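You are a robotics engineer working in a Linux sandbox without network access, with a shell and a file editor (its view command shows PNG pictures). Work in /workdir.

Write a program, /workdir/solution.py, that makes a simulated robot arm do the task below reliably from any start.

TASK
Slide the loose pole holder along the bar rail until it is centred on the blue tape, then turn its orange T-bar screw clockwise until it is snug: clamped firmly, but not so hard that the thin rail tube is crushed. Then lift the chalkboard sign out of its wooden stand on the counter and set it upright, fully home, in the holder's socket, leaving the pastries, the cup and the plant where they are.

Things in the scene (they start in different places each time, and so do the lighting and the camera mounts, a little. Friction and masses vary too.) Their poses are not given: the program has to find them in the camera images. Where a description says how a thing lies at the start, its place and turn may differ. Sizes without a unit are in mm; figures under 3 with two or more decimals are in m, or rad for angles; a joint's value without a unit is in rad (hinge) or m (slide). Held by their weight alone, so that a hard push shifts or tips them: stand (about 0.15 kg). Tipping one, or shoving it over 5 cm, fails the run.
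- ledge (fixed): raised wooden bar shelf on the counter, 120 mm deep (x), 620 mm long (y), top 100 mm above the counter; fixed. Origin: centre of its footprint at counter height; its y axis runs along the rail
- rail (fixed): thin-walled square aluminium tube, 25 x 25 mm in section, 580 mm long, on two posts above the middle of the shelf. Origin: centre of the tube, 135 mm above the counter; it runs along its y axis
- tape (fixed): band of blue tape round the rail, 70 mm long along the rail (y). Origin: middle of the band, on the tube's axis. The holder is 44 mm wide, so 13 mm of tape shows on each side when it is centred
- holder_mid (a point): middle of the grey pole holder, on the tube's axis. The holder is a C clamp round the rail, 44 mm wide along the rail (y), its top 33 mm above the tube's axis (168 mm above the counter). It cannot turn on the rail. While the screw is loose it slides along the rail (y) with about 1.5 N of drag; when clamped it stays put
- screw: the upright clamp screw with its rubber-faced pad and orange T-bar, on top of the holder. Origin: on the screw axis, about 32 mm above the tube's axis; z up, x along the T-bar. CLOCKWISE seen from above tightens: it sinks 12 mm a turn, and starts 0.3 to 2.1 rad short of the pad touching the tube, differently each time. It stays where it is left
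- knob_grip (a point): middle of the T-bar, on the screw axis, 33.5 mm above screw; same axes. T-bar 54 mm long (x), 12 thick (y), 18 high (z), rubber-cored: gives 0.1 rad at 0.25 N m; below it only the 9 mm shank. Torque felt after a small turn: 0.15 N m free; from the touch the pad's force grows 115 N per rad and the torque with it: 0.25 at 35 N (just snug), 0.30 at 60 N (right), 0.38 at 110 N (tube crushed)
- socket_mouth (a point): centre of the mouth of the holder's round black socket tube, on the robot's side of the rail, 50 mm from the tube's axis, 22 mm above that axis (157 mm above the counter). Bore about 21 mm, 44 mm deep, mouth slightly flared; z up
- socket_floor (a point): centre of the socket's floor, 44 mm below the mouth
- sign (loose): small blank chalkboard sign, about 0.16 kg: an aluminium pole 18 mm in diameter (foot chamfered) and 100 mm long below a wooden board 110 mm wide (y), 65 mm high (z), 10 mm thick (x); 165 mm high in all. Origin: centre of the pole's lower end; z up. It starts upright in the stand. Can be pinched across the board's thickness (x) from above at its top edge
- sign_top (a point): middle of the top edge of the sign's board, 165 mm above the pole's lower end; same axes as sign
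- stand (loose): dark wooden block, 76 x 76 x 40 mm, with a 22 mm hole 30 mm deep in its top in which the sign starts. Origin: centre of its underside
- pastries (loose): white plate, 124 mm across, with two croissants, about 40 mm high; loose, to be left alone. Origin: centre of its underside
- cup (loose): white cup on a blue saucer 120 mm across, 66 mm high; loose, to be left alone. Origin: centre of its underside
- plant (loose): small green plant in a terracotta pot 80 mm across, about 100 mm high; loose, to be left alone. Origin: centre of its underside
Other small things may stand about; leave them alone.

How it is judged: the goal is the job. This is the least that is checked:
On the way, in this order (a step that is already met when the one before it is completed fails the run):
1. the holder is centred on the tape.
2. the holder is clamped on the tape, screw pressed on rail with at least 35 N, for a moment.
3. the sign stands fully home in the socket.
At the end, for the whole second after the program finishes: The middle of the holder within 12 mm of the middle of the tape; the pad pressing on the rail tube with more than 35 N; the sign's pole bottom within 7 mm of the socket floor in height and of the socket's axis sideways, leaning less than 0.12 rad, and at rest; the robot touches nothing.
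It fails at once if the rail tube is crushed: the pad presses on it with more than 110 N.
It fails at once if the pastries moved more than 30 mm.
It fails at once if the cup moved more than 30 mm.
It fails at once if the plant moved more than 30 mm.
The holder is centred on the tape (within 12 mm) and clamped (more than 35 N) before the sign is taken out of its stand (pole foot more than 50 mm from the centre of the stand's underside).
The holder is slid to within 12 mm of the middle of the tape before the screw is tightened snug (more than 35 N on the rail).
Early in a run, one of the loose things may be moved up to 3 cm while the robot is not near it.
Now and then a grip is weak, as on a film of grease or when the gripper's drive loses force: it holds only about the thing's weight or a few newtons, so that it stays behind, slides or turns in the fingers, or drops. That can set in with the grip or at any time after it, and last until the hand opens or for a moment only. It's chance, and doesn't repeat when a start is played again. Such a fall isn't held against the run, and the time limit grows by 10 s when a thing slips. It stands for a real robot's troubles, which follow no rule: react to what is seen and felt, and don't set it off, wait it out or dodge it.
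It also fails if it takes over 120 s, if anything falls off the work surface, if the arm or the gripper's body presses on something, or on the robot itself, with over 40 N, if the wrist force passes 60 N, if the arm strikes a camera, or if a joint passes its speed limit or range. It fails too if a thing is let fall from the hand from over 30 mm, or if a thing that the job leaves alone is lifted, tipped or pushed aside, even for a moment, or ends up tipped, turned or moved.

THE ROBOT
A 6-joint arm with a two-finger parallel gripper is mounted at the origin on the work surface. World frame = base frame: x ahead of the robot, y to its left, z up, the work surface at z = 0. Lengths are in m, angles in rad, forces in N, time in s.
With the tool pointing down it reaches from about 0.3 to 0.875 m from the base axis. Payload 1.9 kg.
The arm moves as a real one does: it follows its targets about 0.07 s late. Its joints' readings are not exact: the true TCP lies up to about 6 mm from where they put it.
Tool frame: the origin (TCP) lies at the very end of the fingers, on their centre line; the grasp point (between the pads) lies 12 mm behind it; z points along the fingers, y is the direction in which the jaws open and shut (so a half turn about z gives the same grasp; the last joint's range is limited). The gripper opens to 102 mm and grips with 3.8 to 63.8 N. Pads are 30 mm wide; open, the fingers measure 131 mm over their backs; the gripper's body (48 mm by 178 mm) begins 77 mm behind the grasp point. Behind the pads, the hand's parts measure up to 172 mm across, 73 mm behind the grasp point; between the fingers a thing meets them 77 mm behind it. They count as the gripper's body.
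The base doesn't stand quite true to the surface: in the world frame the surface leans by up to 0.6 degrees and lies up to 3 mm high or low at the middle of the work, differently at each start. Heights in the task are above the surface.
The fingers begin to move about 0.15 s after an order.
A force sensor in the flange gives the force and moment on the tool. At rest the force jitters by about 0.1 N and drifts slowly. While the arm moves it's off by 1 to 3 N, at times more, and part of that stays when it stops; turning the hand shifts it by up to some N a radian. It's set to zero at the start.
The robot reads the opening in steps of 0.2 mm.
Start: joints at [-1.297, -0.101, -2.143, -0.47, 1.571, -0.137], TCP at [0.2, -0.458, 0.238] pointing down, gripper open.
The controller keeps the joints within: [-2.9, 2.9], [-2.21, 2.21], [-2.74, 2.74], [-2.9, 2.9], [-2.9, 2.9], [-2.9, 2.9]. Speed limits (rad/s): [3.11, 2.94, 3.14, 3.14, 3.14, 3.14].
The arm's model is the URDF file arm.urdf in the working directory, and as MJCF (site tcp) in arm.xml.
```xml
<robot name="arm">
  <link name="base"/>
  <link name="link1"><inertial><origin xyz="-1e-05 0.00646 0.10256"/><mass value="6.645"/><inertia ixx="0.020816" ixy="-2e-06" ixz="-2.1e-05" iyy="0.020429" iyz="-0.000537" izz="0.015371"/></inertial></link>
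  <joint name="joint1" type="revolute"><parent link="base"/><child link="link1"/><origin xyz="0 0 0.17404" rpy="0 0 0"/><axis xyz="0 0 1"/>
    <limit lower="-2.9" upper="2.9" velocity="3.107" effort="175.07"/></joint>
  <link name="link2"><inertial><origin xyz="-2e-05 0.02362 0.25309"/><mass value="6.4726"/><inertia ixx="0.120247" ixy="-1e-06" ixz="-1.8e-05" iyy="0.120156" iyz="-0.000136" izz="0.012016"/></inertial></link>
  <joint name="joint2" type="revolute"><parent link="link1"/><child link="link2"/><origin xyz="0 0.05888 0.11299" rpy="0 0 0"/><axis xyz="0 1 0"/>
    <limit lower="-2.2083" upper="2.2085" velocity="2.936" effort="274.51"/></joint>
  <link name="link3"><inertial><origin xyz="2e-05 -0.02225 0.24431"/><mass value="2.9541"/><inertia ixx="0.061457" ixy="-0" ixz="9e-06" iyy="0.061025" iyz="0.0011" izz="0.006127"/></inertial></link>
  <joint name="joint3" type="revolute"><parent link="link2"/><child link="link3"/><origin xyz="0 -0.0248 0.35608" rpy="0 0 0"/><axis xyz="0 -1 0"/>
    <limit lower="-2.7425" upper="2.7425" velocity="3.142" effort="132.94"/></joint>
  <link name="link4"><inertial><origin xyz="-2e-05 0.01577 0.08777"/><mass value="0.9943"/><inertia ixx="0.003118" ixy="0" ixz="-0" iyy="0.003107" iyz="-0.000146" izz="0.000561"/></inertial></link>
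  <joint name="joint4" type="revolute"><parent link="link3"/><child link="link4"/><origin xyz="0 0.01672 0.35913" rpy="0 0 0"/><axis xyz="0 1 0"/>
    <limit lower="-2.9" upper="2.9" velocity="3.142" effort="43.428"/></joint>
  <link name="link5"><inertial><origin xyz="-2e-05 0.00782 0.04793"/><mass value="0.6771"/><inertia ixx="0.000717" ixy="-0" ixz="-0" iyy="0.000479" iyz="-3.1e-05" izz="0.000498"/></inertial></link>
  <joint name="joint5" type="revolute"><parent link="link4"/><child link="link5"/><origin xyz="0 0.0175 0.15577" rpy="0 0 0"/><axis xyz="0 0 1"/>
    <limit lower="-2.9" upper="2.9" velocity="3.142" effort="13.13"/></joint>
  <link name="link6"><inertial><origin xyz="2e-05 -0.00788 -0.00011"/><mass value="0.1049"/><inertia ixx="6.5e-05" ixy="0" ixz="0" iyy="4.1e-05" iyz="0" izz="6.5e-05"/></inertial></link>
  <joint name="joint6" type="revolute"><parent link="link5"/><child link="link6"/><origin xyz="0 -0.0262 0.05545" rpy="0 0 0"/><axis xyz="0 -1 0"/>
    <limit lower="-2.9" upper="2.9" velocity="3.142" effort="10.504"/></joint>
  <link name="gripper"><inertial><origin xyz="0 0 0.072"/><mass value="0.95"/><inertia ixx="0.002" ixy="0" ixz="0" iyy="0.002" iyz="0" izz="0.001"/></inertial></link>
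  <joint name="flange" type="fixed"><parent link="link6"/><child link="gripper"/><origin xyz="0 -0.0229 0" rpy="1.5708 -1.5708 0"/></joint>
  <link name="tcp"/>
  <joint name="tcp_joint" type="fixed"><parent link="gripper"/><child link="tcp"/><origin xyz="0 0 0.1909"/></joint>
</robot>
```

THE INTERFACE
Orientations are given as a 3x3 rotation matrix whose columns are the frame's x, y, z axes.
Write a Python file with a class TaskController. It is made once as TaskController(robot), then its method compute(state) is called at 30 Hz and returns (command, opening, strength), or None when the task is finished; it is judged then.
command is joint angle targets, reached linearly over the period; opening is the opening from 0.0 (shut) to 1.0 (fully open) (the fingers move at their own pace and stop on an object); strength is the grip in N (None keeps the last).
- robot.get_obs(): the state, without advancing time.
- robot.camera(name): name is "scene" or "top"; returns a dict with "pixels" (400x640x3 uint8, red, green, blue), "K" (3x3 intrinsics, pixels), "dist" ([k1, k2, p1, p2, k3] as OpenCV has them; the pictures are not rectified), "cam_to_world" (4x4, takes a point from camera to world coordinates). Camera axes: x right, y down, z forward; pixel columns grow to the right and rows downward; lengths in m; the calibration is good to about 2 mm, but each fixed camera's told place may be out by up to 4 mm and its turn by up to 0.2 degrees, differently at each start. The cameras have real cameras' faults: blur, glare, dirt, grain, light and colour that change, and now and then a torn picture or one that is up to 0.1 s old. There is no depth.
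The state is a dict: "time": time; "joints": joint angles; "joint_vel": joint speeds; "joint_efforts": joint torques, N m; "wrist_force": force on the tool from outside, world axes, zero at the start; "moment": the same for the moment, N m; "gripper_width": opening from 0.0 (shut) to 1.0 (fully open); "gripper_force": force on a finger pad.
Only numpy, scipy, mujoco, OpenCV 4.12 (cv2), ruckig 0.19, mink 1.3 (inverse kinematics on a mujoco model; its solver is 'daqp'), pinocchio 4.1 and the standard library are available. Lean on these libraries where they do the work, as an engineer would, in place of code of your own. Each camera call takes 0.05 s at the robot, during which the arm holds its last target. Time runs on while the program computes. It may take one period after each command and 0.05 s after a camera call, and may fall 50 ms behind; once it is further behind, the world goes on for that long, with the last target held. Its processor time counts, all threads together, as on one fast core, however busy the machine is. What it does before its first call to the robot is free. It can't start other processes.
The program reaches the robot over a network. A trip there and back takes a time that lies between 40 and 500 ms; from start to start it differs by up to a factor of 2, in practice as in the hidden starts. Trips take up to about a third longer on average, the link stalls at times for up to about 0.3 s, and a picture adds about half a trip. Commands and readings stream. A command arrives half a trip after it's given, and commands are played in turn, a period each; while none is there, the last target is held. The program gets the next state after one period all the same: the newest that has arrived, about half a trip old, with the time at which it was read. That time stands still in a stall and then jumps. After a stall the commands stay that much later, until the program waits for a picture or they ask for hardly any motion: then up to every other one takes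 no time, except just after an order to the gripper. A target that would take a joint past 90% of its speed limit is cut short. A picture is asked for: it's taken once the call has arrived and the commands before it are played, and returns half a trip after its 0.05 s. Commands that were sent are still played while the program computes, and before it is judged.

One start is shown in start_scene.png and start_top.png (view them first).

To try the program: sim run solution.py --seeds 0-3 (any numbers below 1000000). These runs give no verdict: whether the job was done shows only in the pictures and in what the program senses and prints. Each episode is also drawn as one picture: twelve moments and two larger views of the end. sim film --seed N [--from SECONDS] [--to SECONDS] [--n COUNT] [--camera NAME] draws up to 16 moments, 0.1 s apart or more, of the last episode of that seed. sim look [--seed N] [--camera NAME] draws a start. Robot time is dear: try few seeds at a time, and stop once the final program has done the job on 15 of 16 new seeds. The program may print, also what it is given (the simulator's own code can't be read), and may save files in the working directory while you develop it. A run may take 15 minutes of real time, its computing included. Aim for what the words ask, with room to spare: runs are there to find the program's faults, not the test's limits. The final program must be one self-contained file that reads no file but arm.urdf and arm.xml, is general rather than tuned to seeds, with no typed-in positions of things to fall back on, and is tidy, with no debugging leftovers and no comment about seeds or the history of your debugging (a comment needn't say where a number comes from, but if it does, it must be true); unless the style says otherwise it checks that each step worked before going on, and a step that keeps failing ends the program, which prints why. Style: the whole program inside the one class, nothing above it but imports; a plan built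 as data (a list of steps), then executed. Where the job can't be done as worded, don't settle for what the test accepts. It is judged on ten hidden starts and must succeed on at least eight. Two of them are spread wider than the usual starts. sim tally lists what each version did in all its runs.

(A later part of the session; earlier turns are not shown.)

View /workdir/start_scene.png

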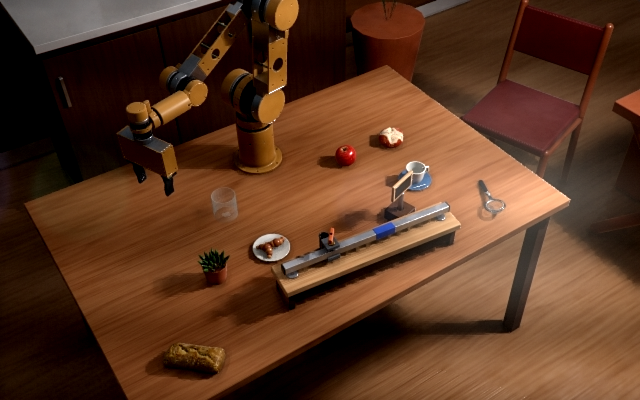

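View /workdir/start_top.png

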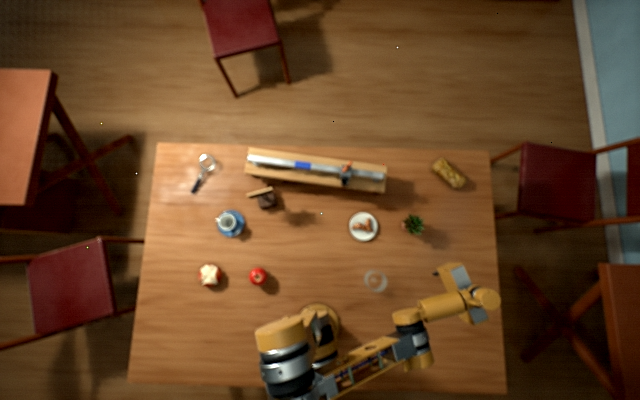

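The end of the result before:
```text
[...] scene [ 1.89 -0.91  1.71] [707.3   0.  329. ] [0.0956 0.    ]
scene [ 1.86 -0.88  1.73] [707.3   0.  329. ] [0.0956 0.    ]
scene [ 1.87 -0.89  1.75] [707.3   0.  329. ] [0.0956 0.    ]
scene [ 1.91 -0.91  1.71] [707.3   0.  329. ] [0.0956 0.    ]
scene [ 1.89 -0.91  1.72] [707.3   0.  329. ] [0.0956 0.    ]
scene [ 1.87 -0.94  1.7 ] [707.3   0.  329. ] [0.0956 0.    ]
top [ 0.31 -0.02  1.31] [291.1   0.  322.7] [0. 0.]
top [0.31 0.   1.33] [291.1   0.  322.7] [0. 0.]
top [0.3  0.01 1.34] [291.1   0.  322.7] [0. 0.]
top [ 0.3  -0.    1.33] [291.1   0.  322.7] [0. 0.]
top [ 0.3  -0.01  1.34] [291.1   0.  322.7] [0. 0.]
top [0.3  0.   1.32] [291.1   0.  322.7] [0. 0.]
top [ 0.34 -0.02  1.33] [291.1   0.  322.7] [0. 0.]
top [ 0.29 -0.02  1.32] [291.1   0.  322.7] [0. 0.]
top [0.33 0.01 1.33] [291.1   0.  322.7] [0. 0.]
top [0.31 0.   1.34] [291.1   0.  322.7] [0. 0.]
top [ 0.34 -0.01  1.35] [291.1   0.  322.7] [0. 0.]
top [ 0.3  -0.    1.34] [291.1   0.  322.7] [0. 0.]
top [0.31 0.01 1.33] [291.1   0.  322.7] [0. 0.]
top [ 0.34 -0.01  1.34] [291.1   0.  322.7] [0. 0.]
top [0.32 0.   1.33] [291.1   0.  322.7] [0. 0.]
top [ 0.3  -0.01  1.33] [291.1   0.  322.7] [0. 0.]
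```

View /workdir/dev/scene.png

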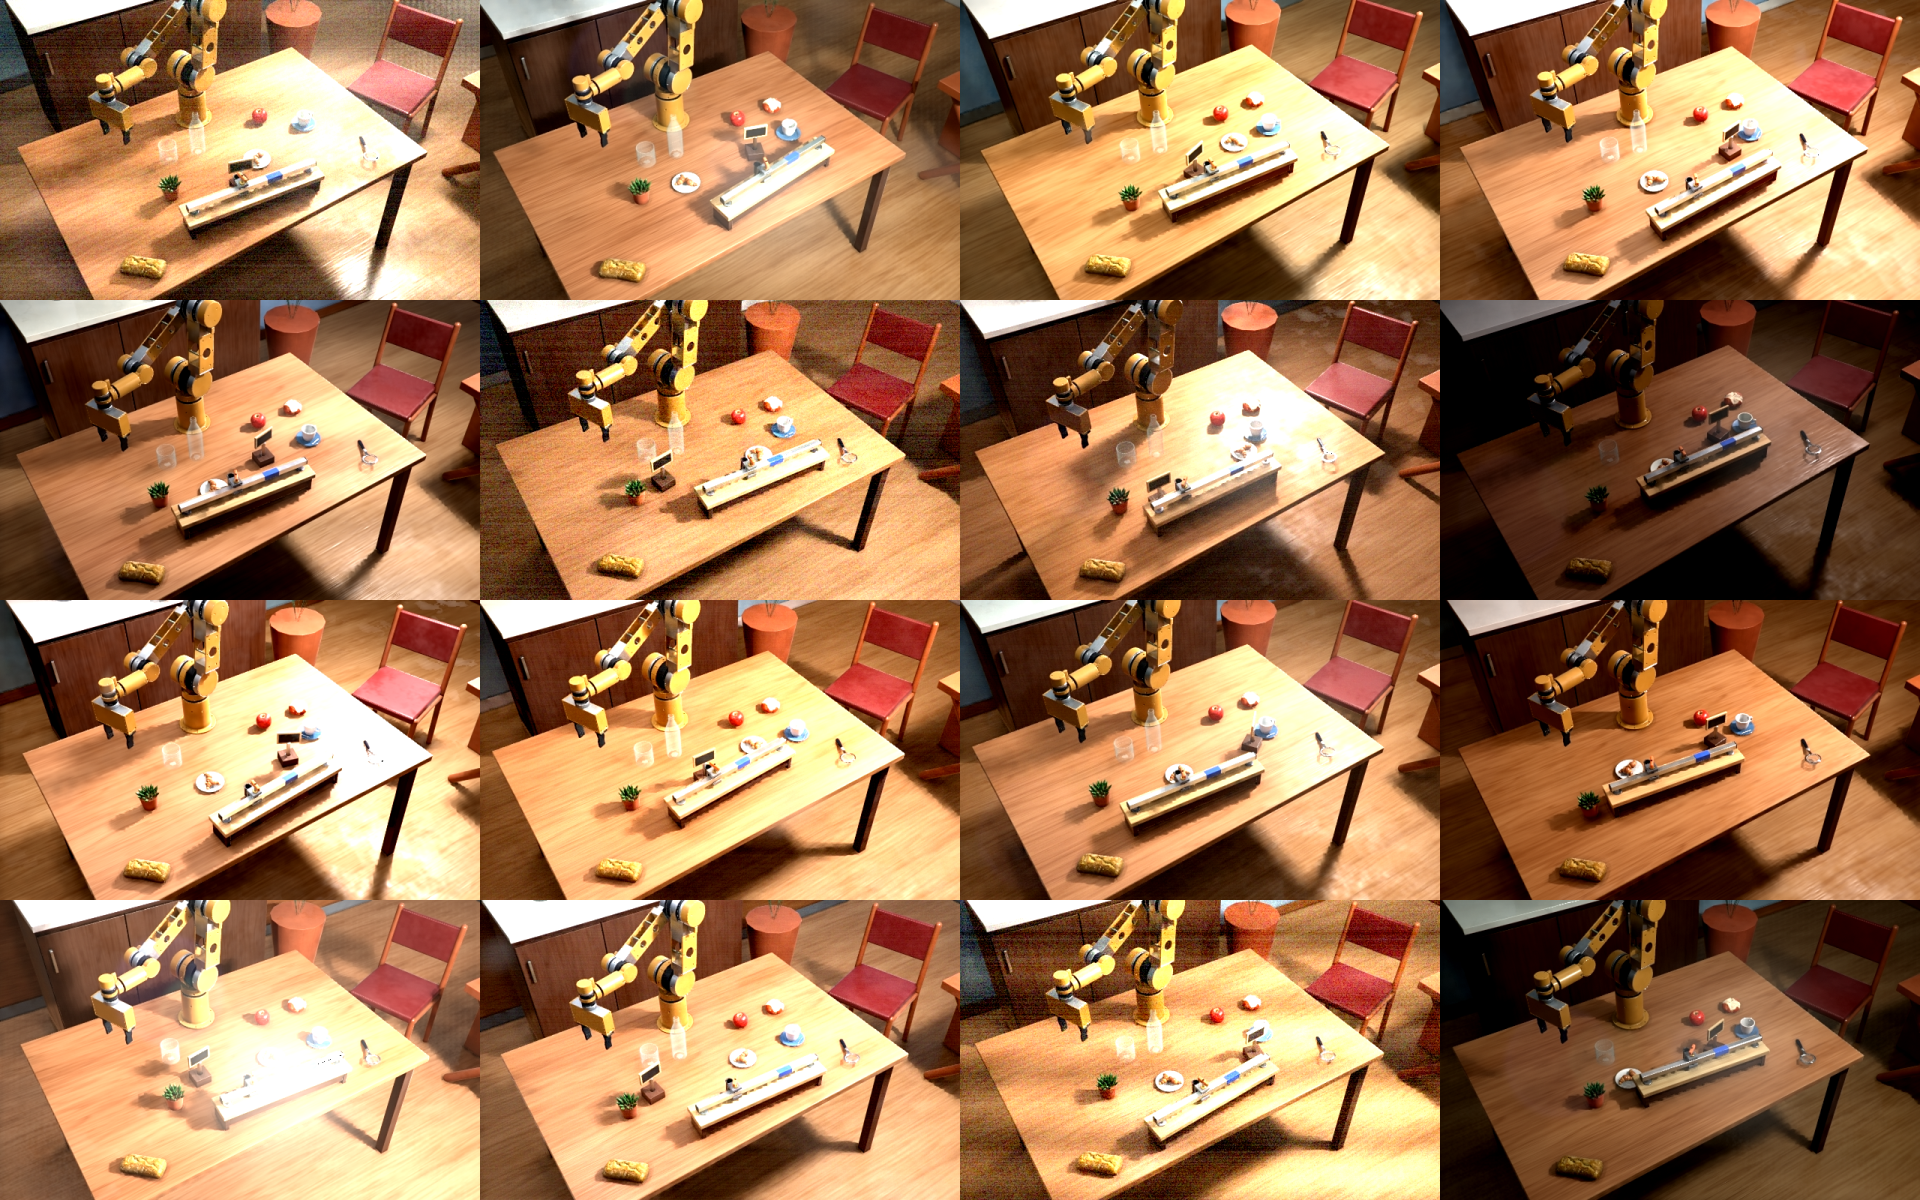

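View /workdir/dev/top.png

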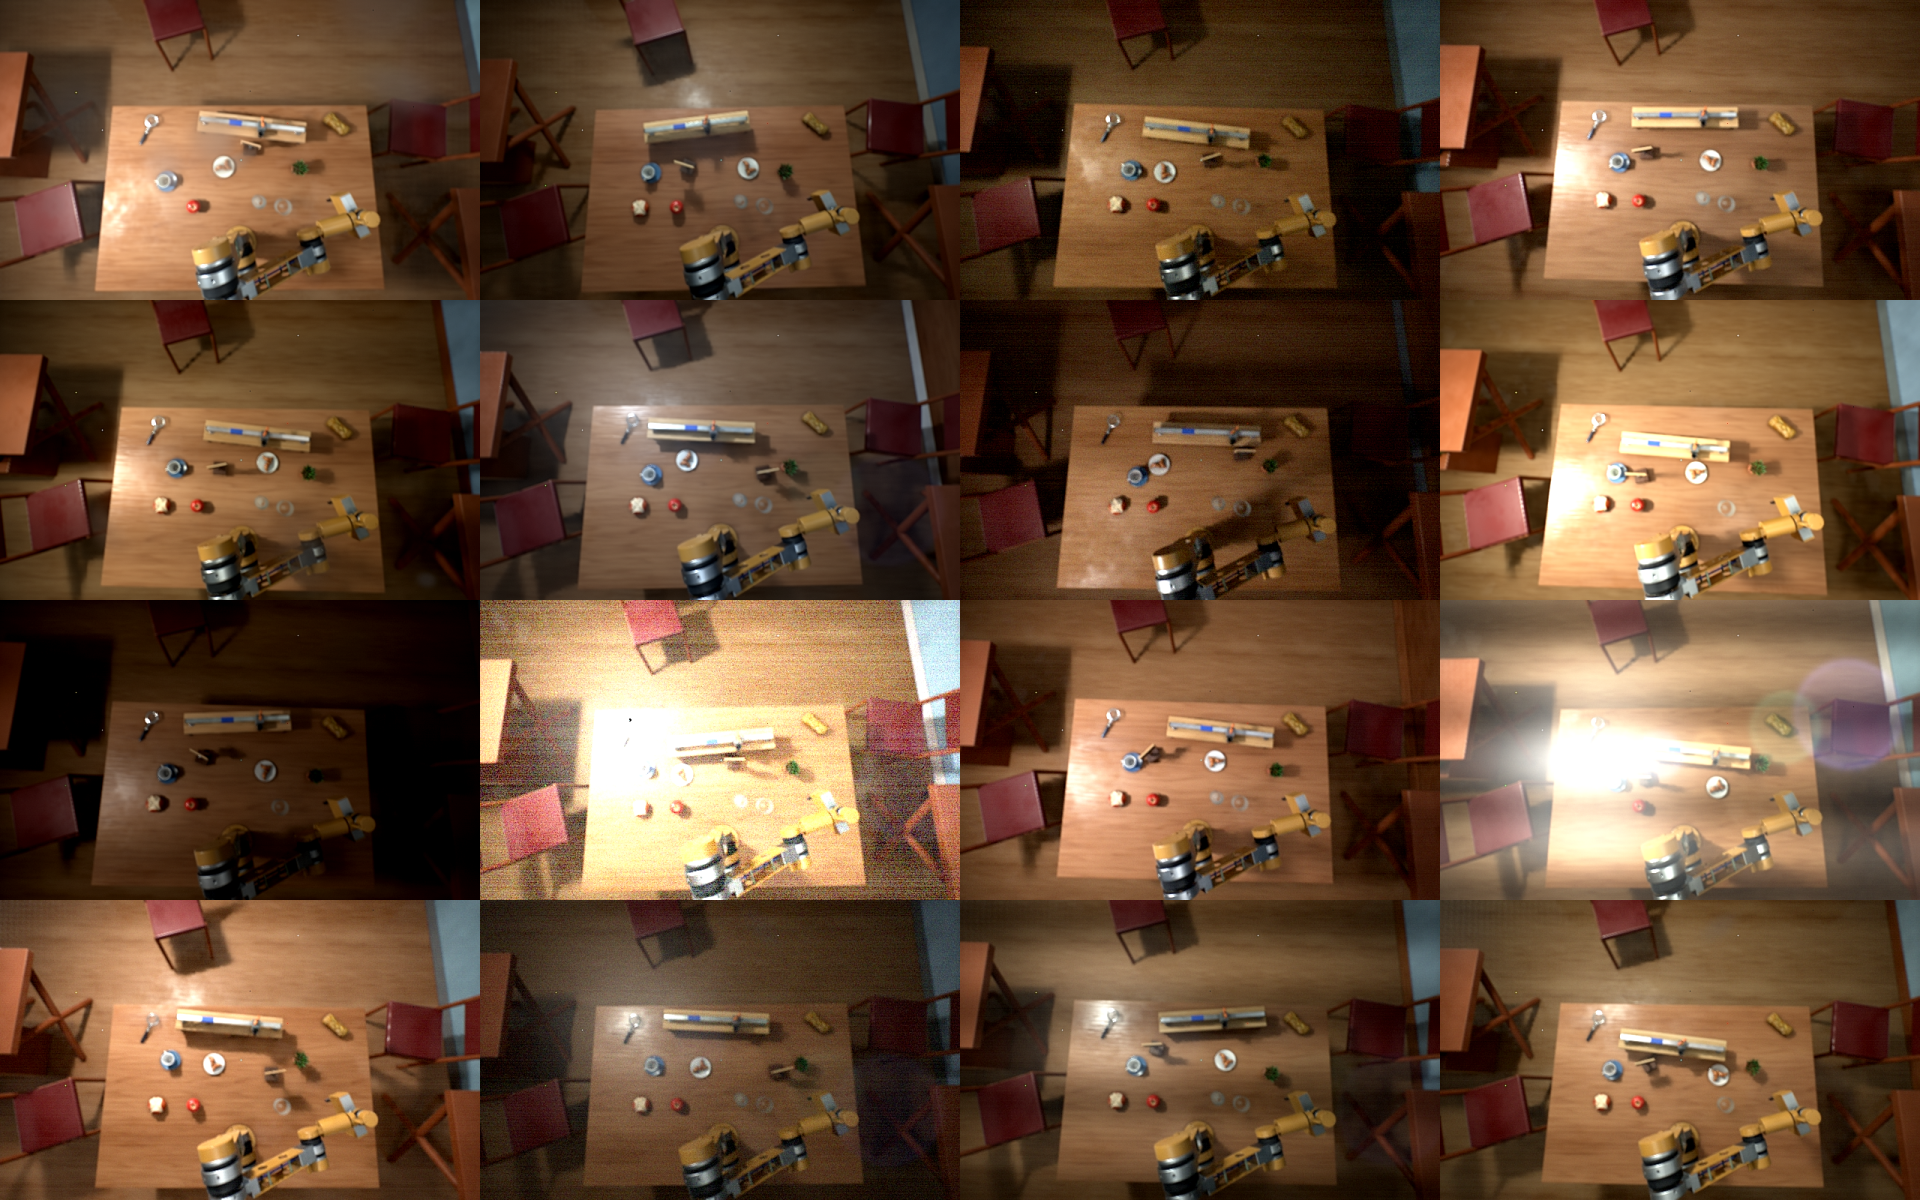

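```bash
cd /workdir; python3 - <<'E'
import re,os,pickle,cv2,numpy as np,glob
fs=sorted(glob.glob('dev/starts/*'))
def crop(c,w,h,f):
    T=np.linalg.inv(c['cam_to_world']); p=T[:3,:3]@[.62,0,.12]+T[:3,3]; u=c['K']@p; u=(u[:2]/u[2]).astype(int)
    return cv2.resize(c['pixels'][u[1]-h:u[1]+h,u[0]-w:u[0]+w,::-1],None,fx=f,fy=f,interpolation=cv2.INTER_CUBIC)
for part in (0,1):
    ims=[crop(pickle.load(open(f,'rb'))[0],120,65,3.6) for f in fs[part*8:part*8+8]]
    cv2.imwrite(f'dev/scene{part}.png',np.vstack([np.hstack(ims[i:i+2]) for i in range(0,8,2)]))
ims=[crop(pickle.load(open(f,'rb'))[1],105,48,3) for f in fs]+[np.zeros((288,630,3),np.uint8)]*2
cv2.imwrite(f'dev/top.png',np.vstack([np.hstack(ims[i:i+3]) for i in range(0,18,3)]))
E
```

View /workdir/dev/scene0.png

View /workdir/dev/scene1.png

View /workdir/dev/top.png

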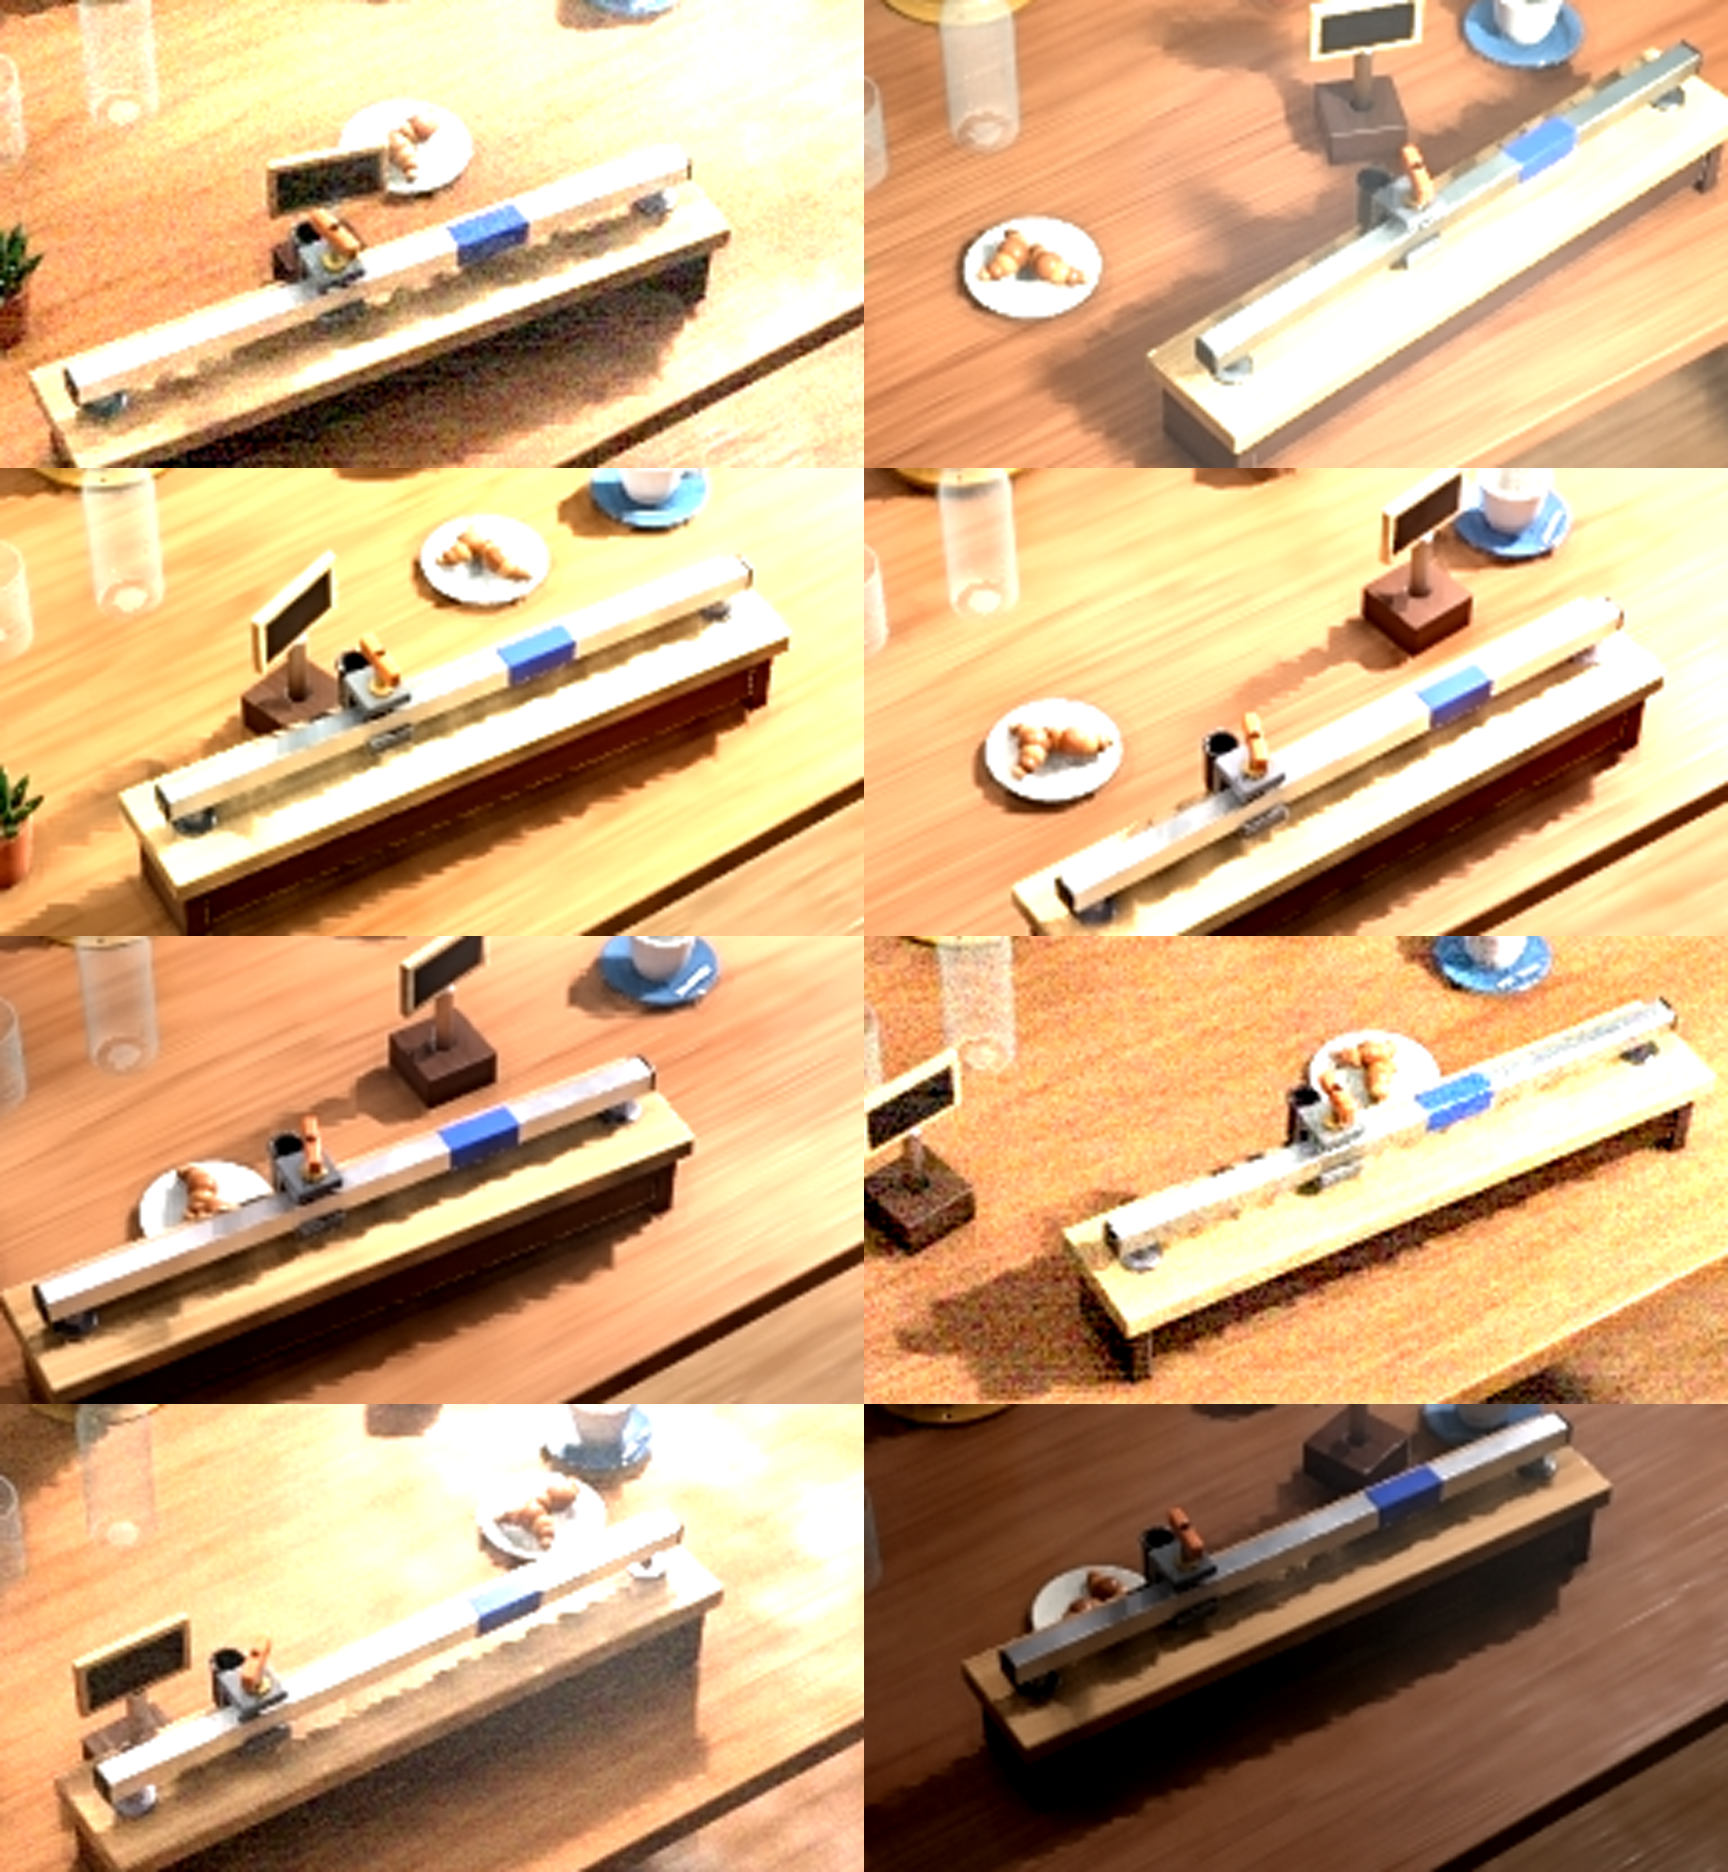

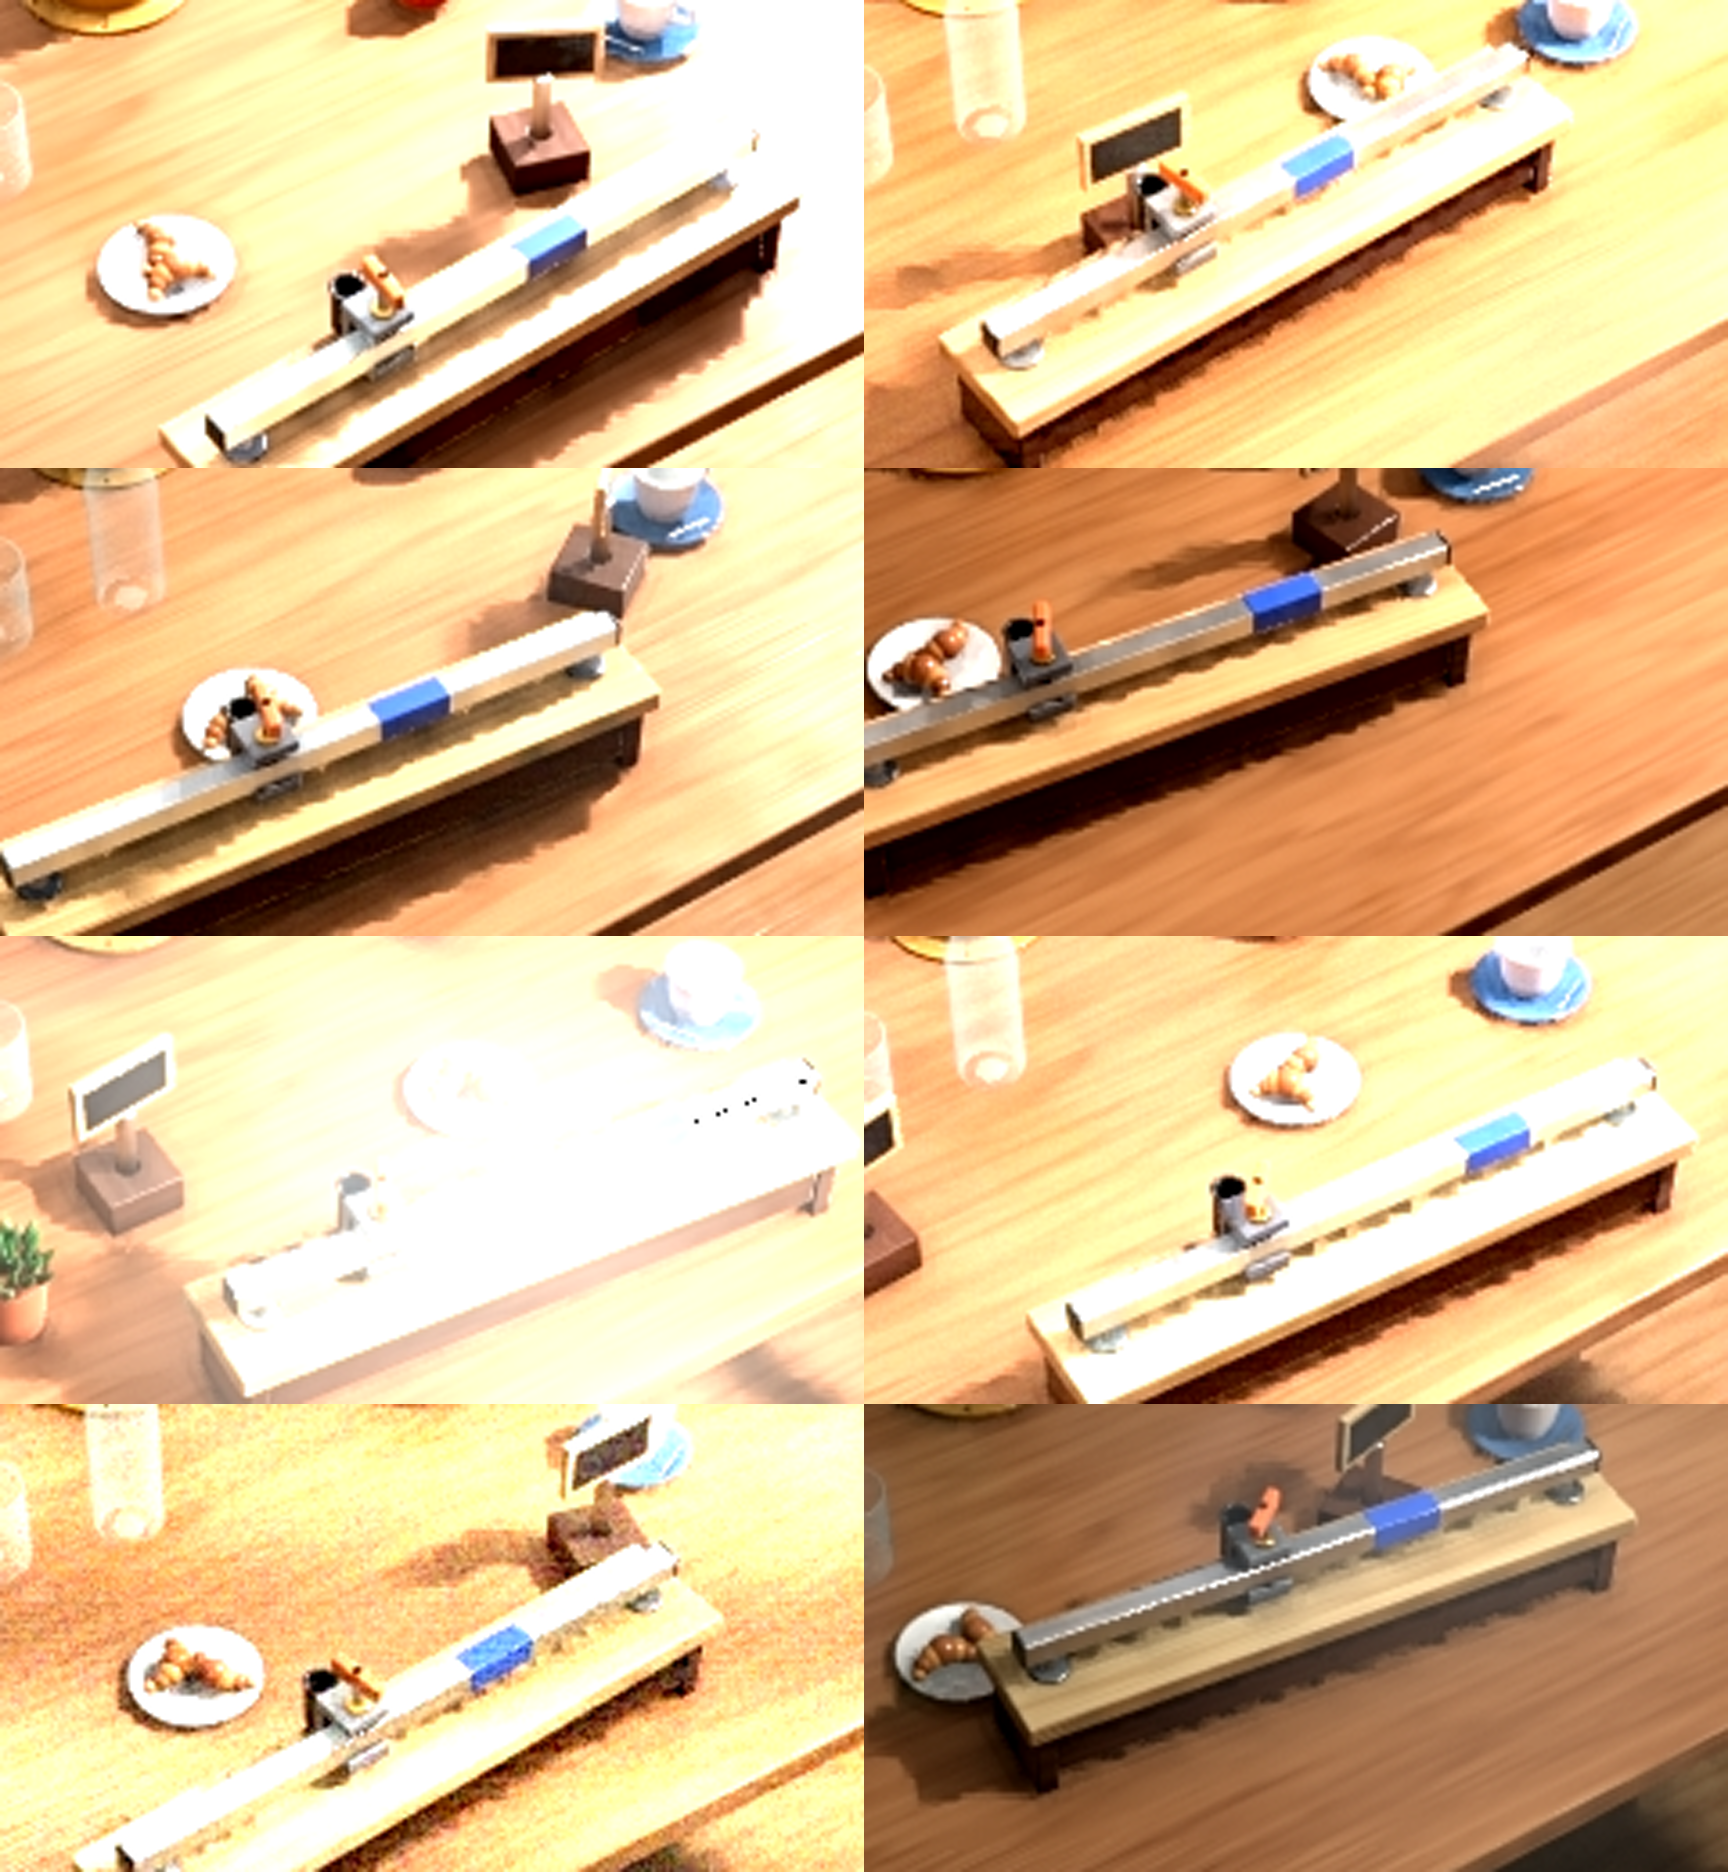

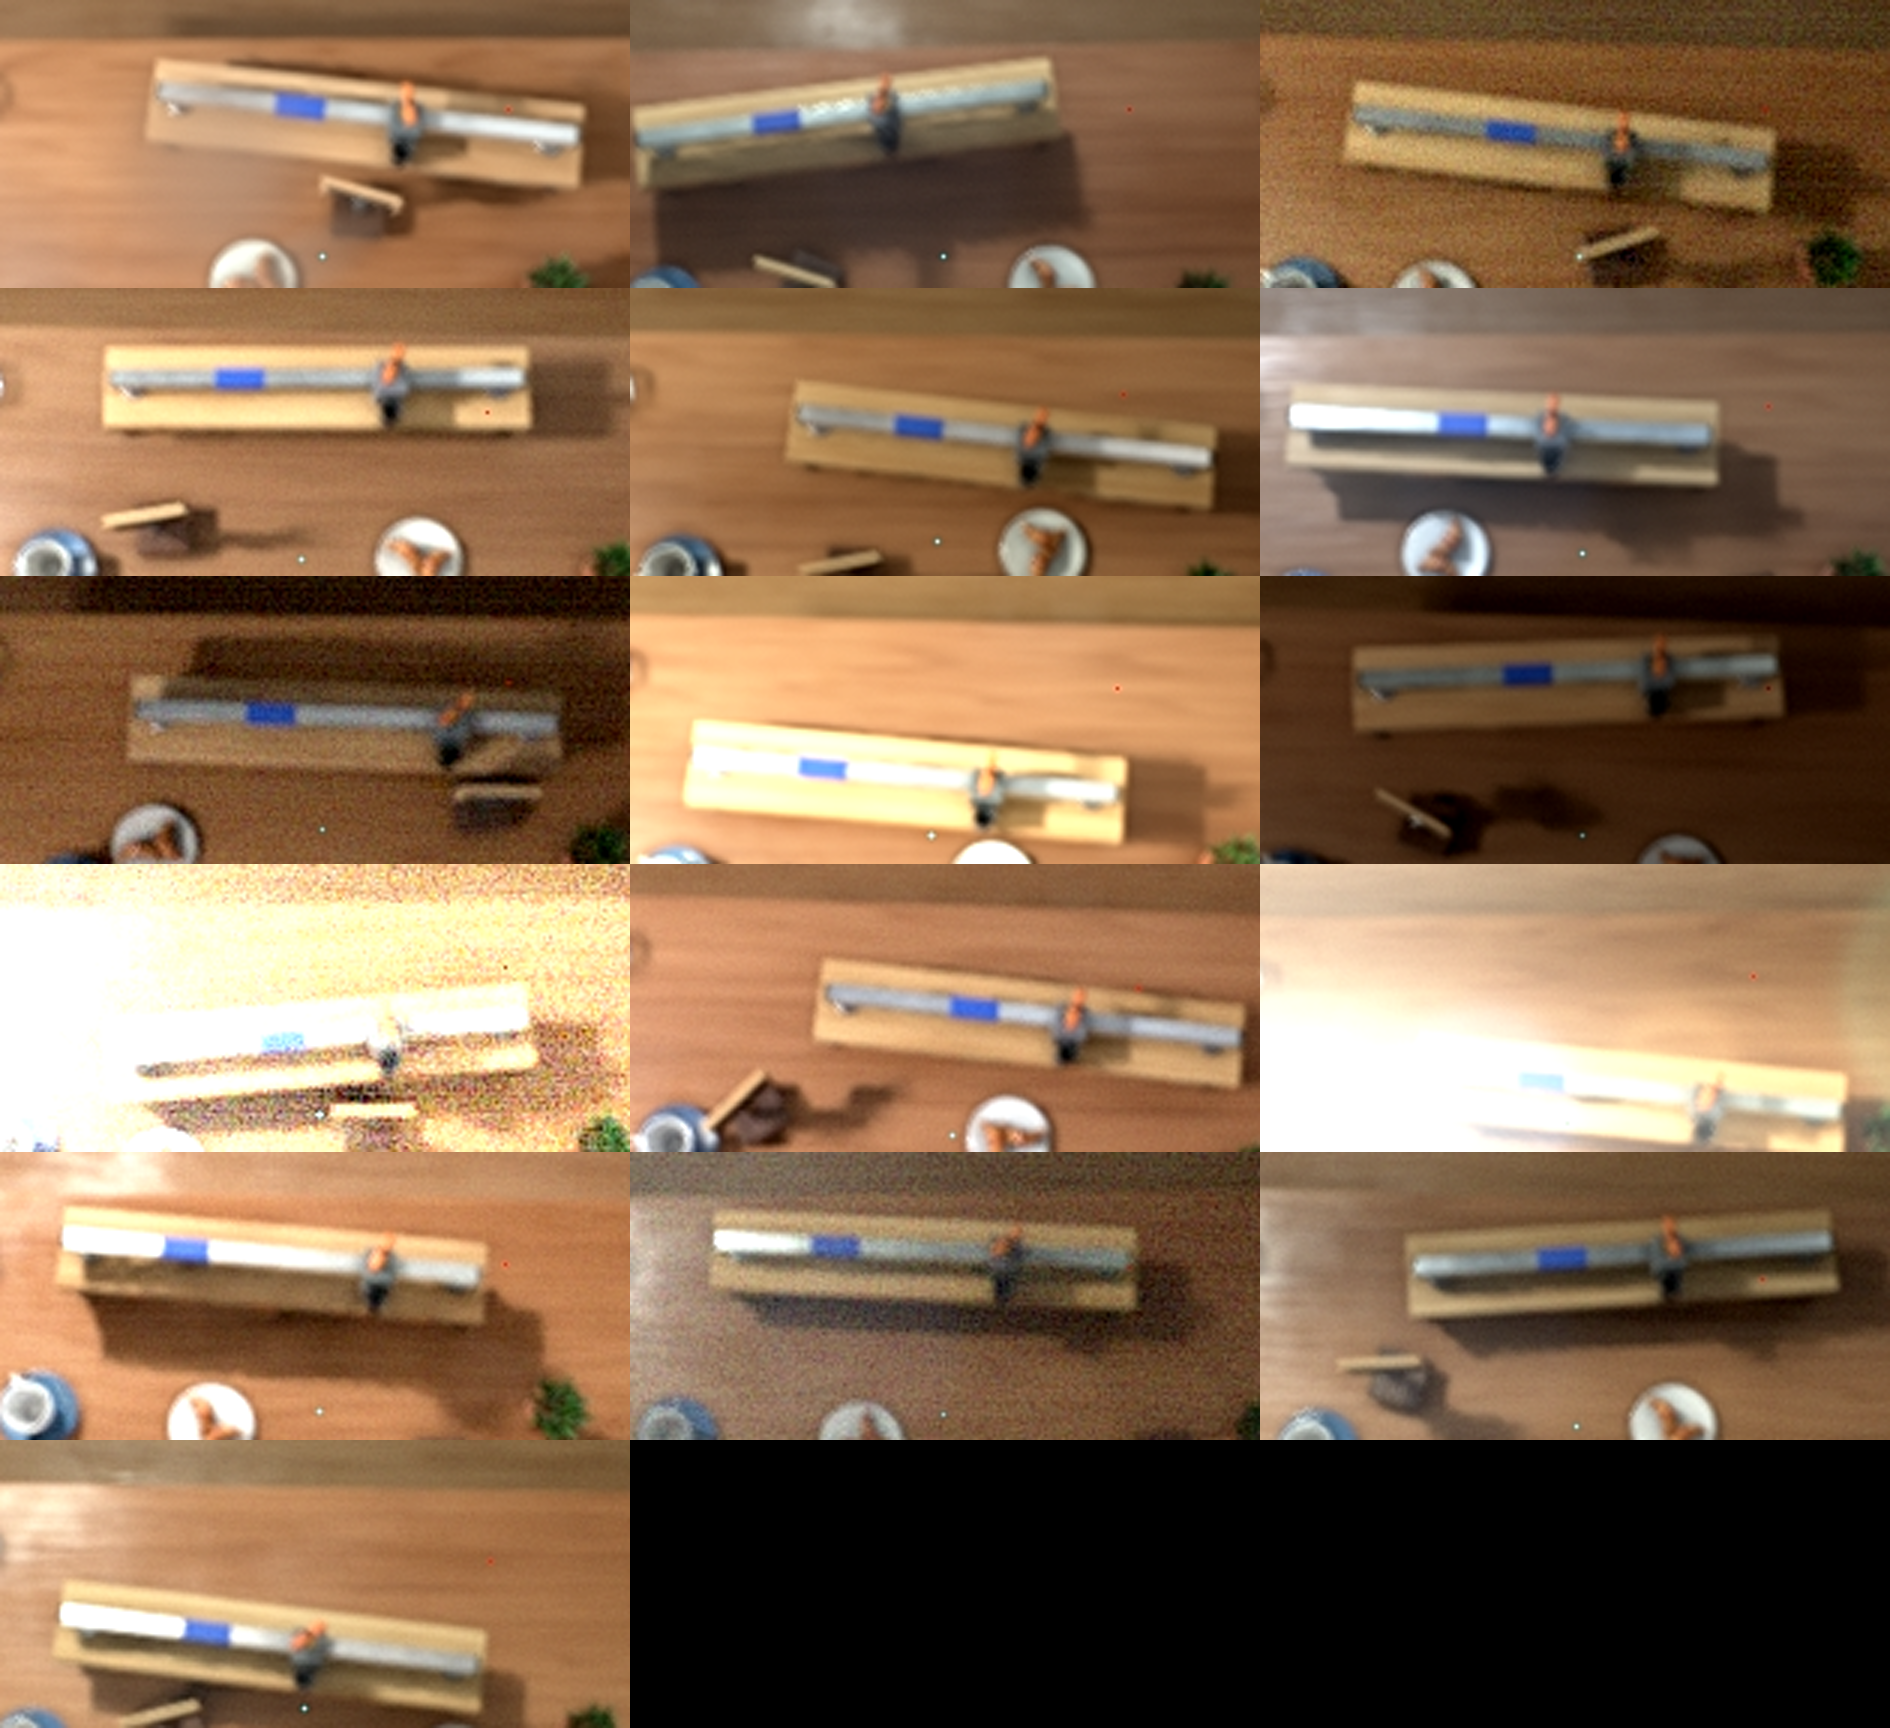

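```bash
cd /workdir; python3 - <<'E'
import re,os,pickle,cv2,numpy as np,glob
fs=sorted(glob.glob('dev/starts/*'))
for f in fs:
    d=pickle.load(open(f,'rb'))
    o=[]
    for j in (0,1):
        a,b=[d[j+2*i]['pixels'].astype(float) for i in (0,1)]
        sh=cv2.phaseCorrelate(a[:,:,1],b[:,:,1])[0]
        o.append((np.round(b.mean((0,1))/a.mean((0,1)),2).tolist(), round(np.std(a-b)/1.41,1),np.round(sh,2).tolist()))
    print(f[-7:],o)
ims=[]
for s,(u,v) in {4:(313,238),3:(322,244),11:(278,235),15:(334,205),7:(322,212),8:(333,252)}.items():
    d=pickle.load(open(fs[s],'rb')); a=(d[0]['pixels']/2+d[2]['pixels']/2).astype(np.uint8)
    ims.append(cv2.resize(a[v-22:v+22,u-22:u+22,::-1],None,fx=12,fy=12,interpolation=cv2.INTER_CUBIC))
cv2.imwrite('dev/z.png',np.vstack([np.hstack(ims[:3]),np.hstack(ims[3:])]))
E
```

View /workdir/dev/z.png

```text
s00.pkl [([1.03, 1.04, 1.05], np.float64(18.7), [-0.0, -0.0]), ([1.27, 1.34, 1.41], np.float64(7.0), [0.03, -0.03])]
s01.pkl [([0.98, 0.97, 0.96], np.float64(2.4), [0.0, -0.01]), ([1.0, 1.0, 1.0], np.float64(1.0), [-0.0, -0.0])]
s02.pkl [([1.0, 1.0, 1.0], np.float64(3.6), [-0.01, 0.0]), ([1.22, 1.26, 1.34], np.float64(9.1), [-0.02, -0.02])]
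s03.pkl [([0.98, 0.97, 0.96], np.float64(1.8), [0.01, 0.0]), ([1.0, 1.0, 1.0], np.float64(3.1), [-0.0, -0.01])]
s04.pkl [([1.01, 1.02, 1.02], np.float64(9.5), [-0.0, -0.0]), ([1.04, 1.05, 1.06], np.float64(5.5), [-0.01, -0.0])]
s05.pkl [([0.99, 0.98, 0.98], np.float64(12.8), [0.01, 0.01]), ([1.82, 1.94, 2.04], np.float64(12.7), [0.01, 0.02])]
s06.pkl [([0.96, 0.95, 0.94], np.float64(5.6), [0.0, 0.01]), ([1.2, 1.25, 1.31], np.float64(9.1), [0.02, 0.0])]
s07.pkl [([0.99, 0.99, 0.99], np.float64(1.0), [-0.0, -0.01]), ([0.73, 0.68, 0.63], np.float64(10.4), [-0.0, 0.01])]
s08.pkl [([1.0, 1.0, 1.0], np.float64(0.8), [0.0, -0.0]), ([1.0, 1.01, 1.01], np.float64(3.8), [-0.02, -0.02])]
s09.pkl [([0.99, 0.98, 0.98], np.float64(3.0), [0.01, 0.0]), ([0.88, 0.83, 0.8], np.float64(21.0), [-0.02, -0.01])]
s10.pkl [([1.0, 1.0, 1.0], np.float64(1.9), [-0.0, -0.0]), ([1.3, 1.39, 1.47], np.float64(9.0), [-0.0, 0.01])]
s11.pkl [([0.95, 0.93, 0.92], np.float64(2.4), [0.0, -0.0]), ([1.01, 1.01, 1.01], np.float64(4.5), [-0.0, 0.01])]
s12.pkl [([1.0, 0.99, 0.99], np.float64(1.7), [0.0, 0.0]), ([0.97, 0.97, 0.96], np.float64(3.4), [0.01, 0.03])]
s13.pkl [([1.01, 1.02, 1.02], np.float64(3.1), [-0.01, 0.0]), ([1.02, 1.03, 1.03], np.float64(7.8), [-0.01, -0.02])]
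s14.pkl [([1.01, 0.99, 0.99], np.float64(27.9), [-0.01, 0.02]), ([1.01, 1.01, 1.01], np.float64(10.3), [0.0, -0.0])]
s15.pkl [([1.07, 1.09, 1.11], np.float64(3.2), [0.01, 0.0]), ([1.0, 1.0, 1.0], np.float64(2.2), [0.0, -0.0])]
```

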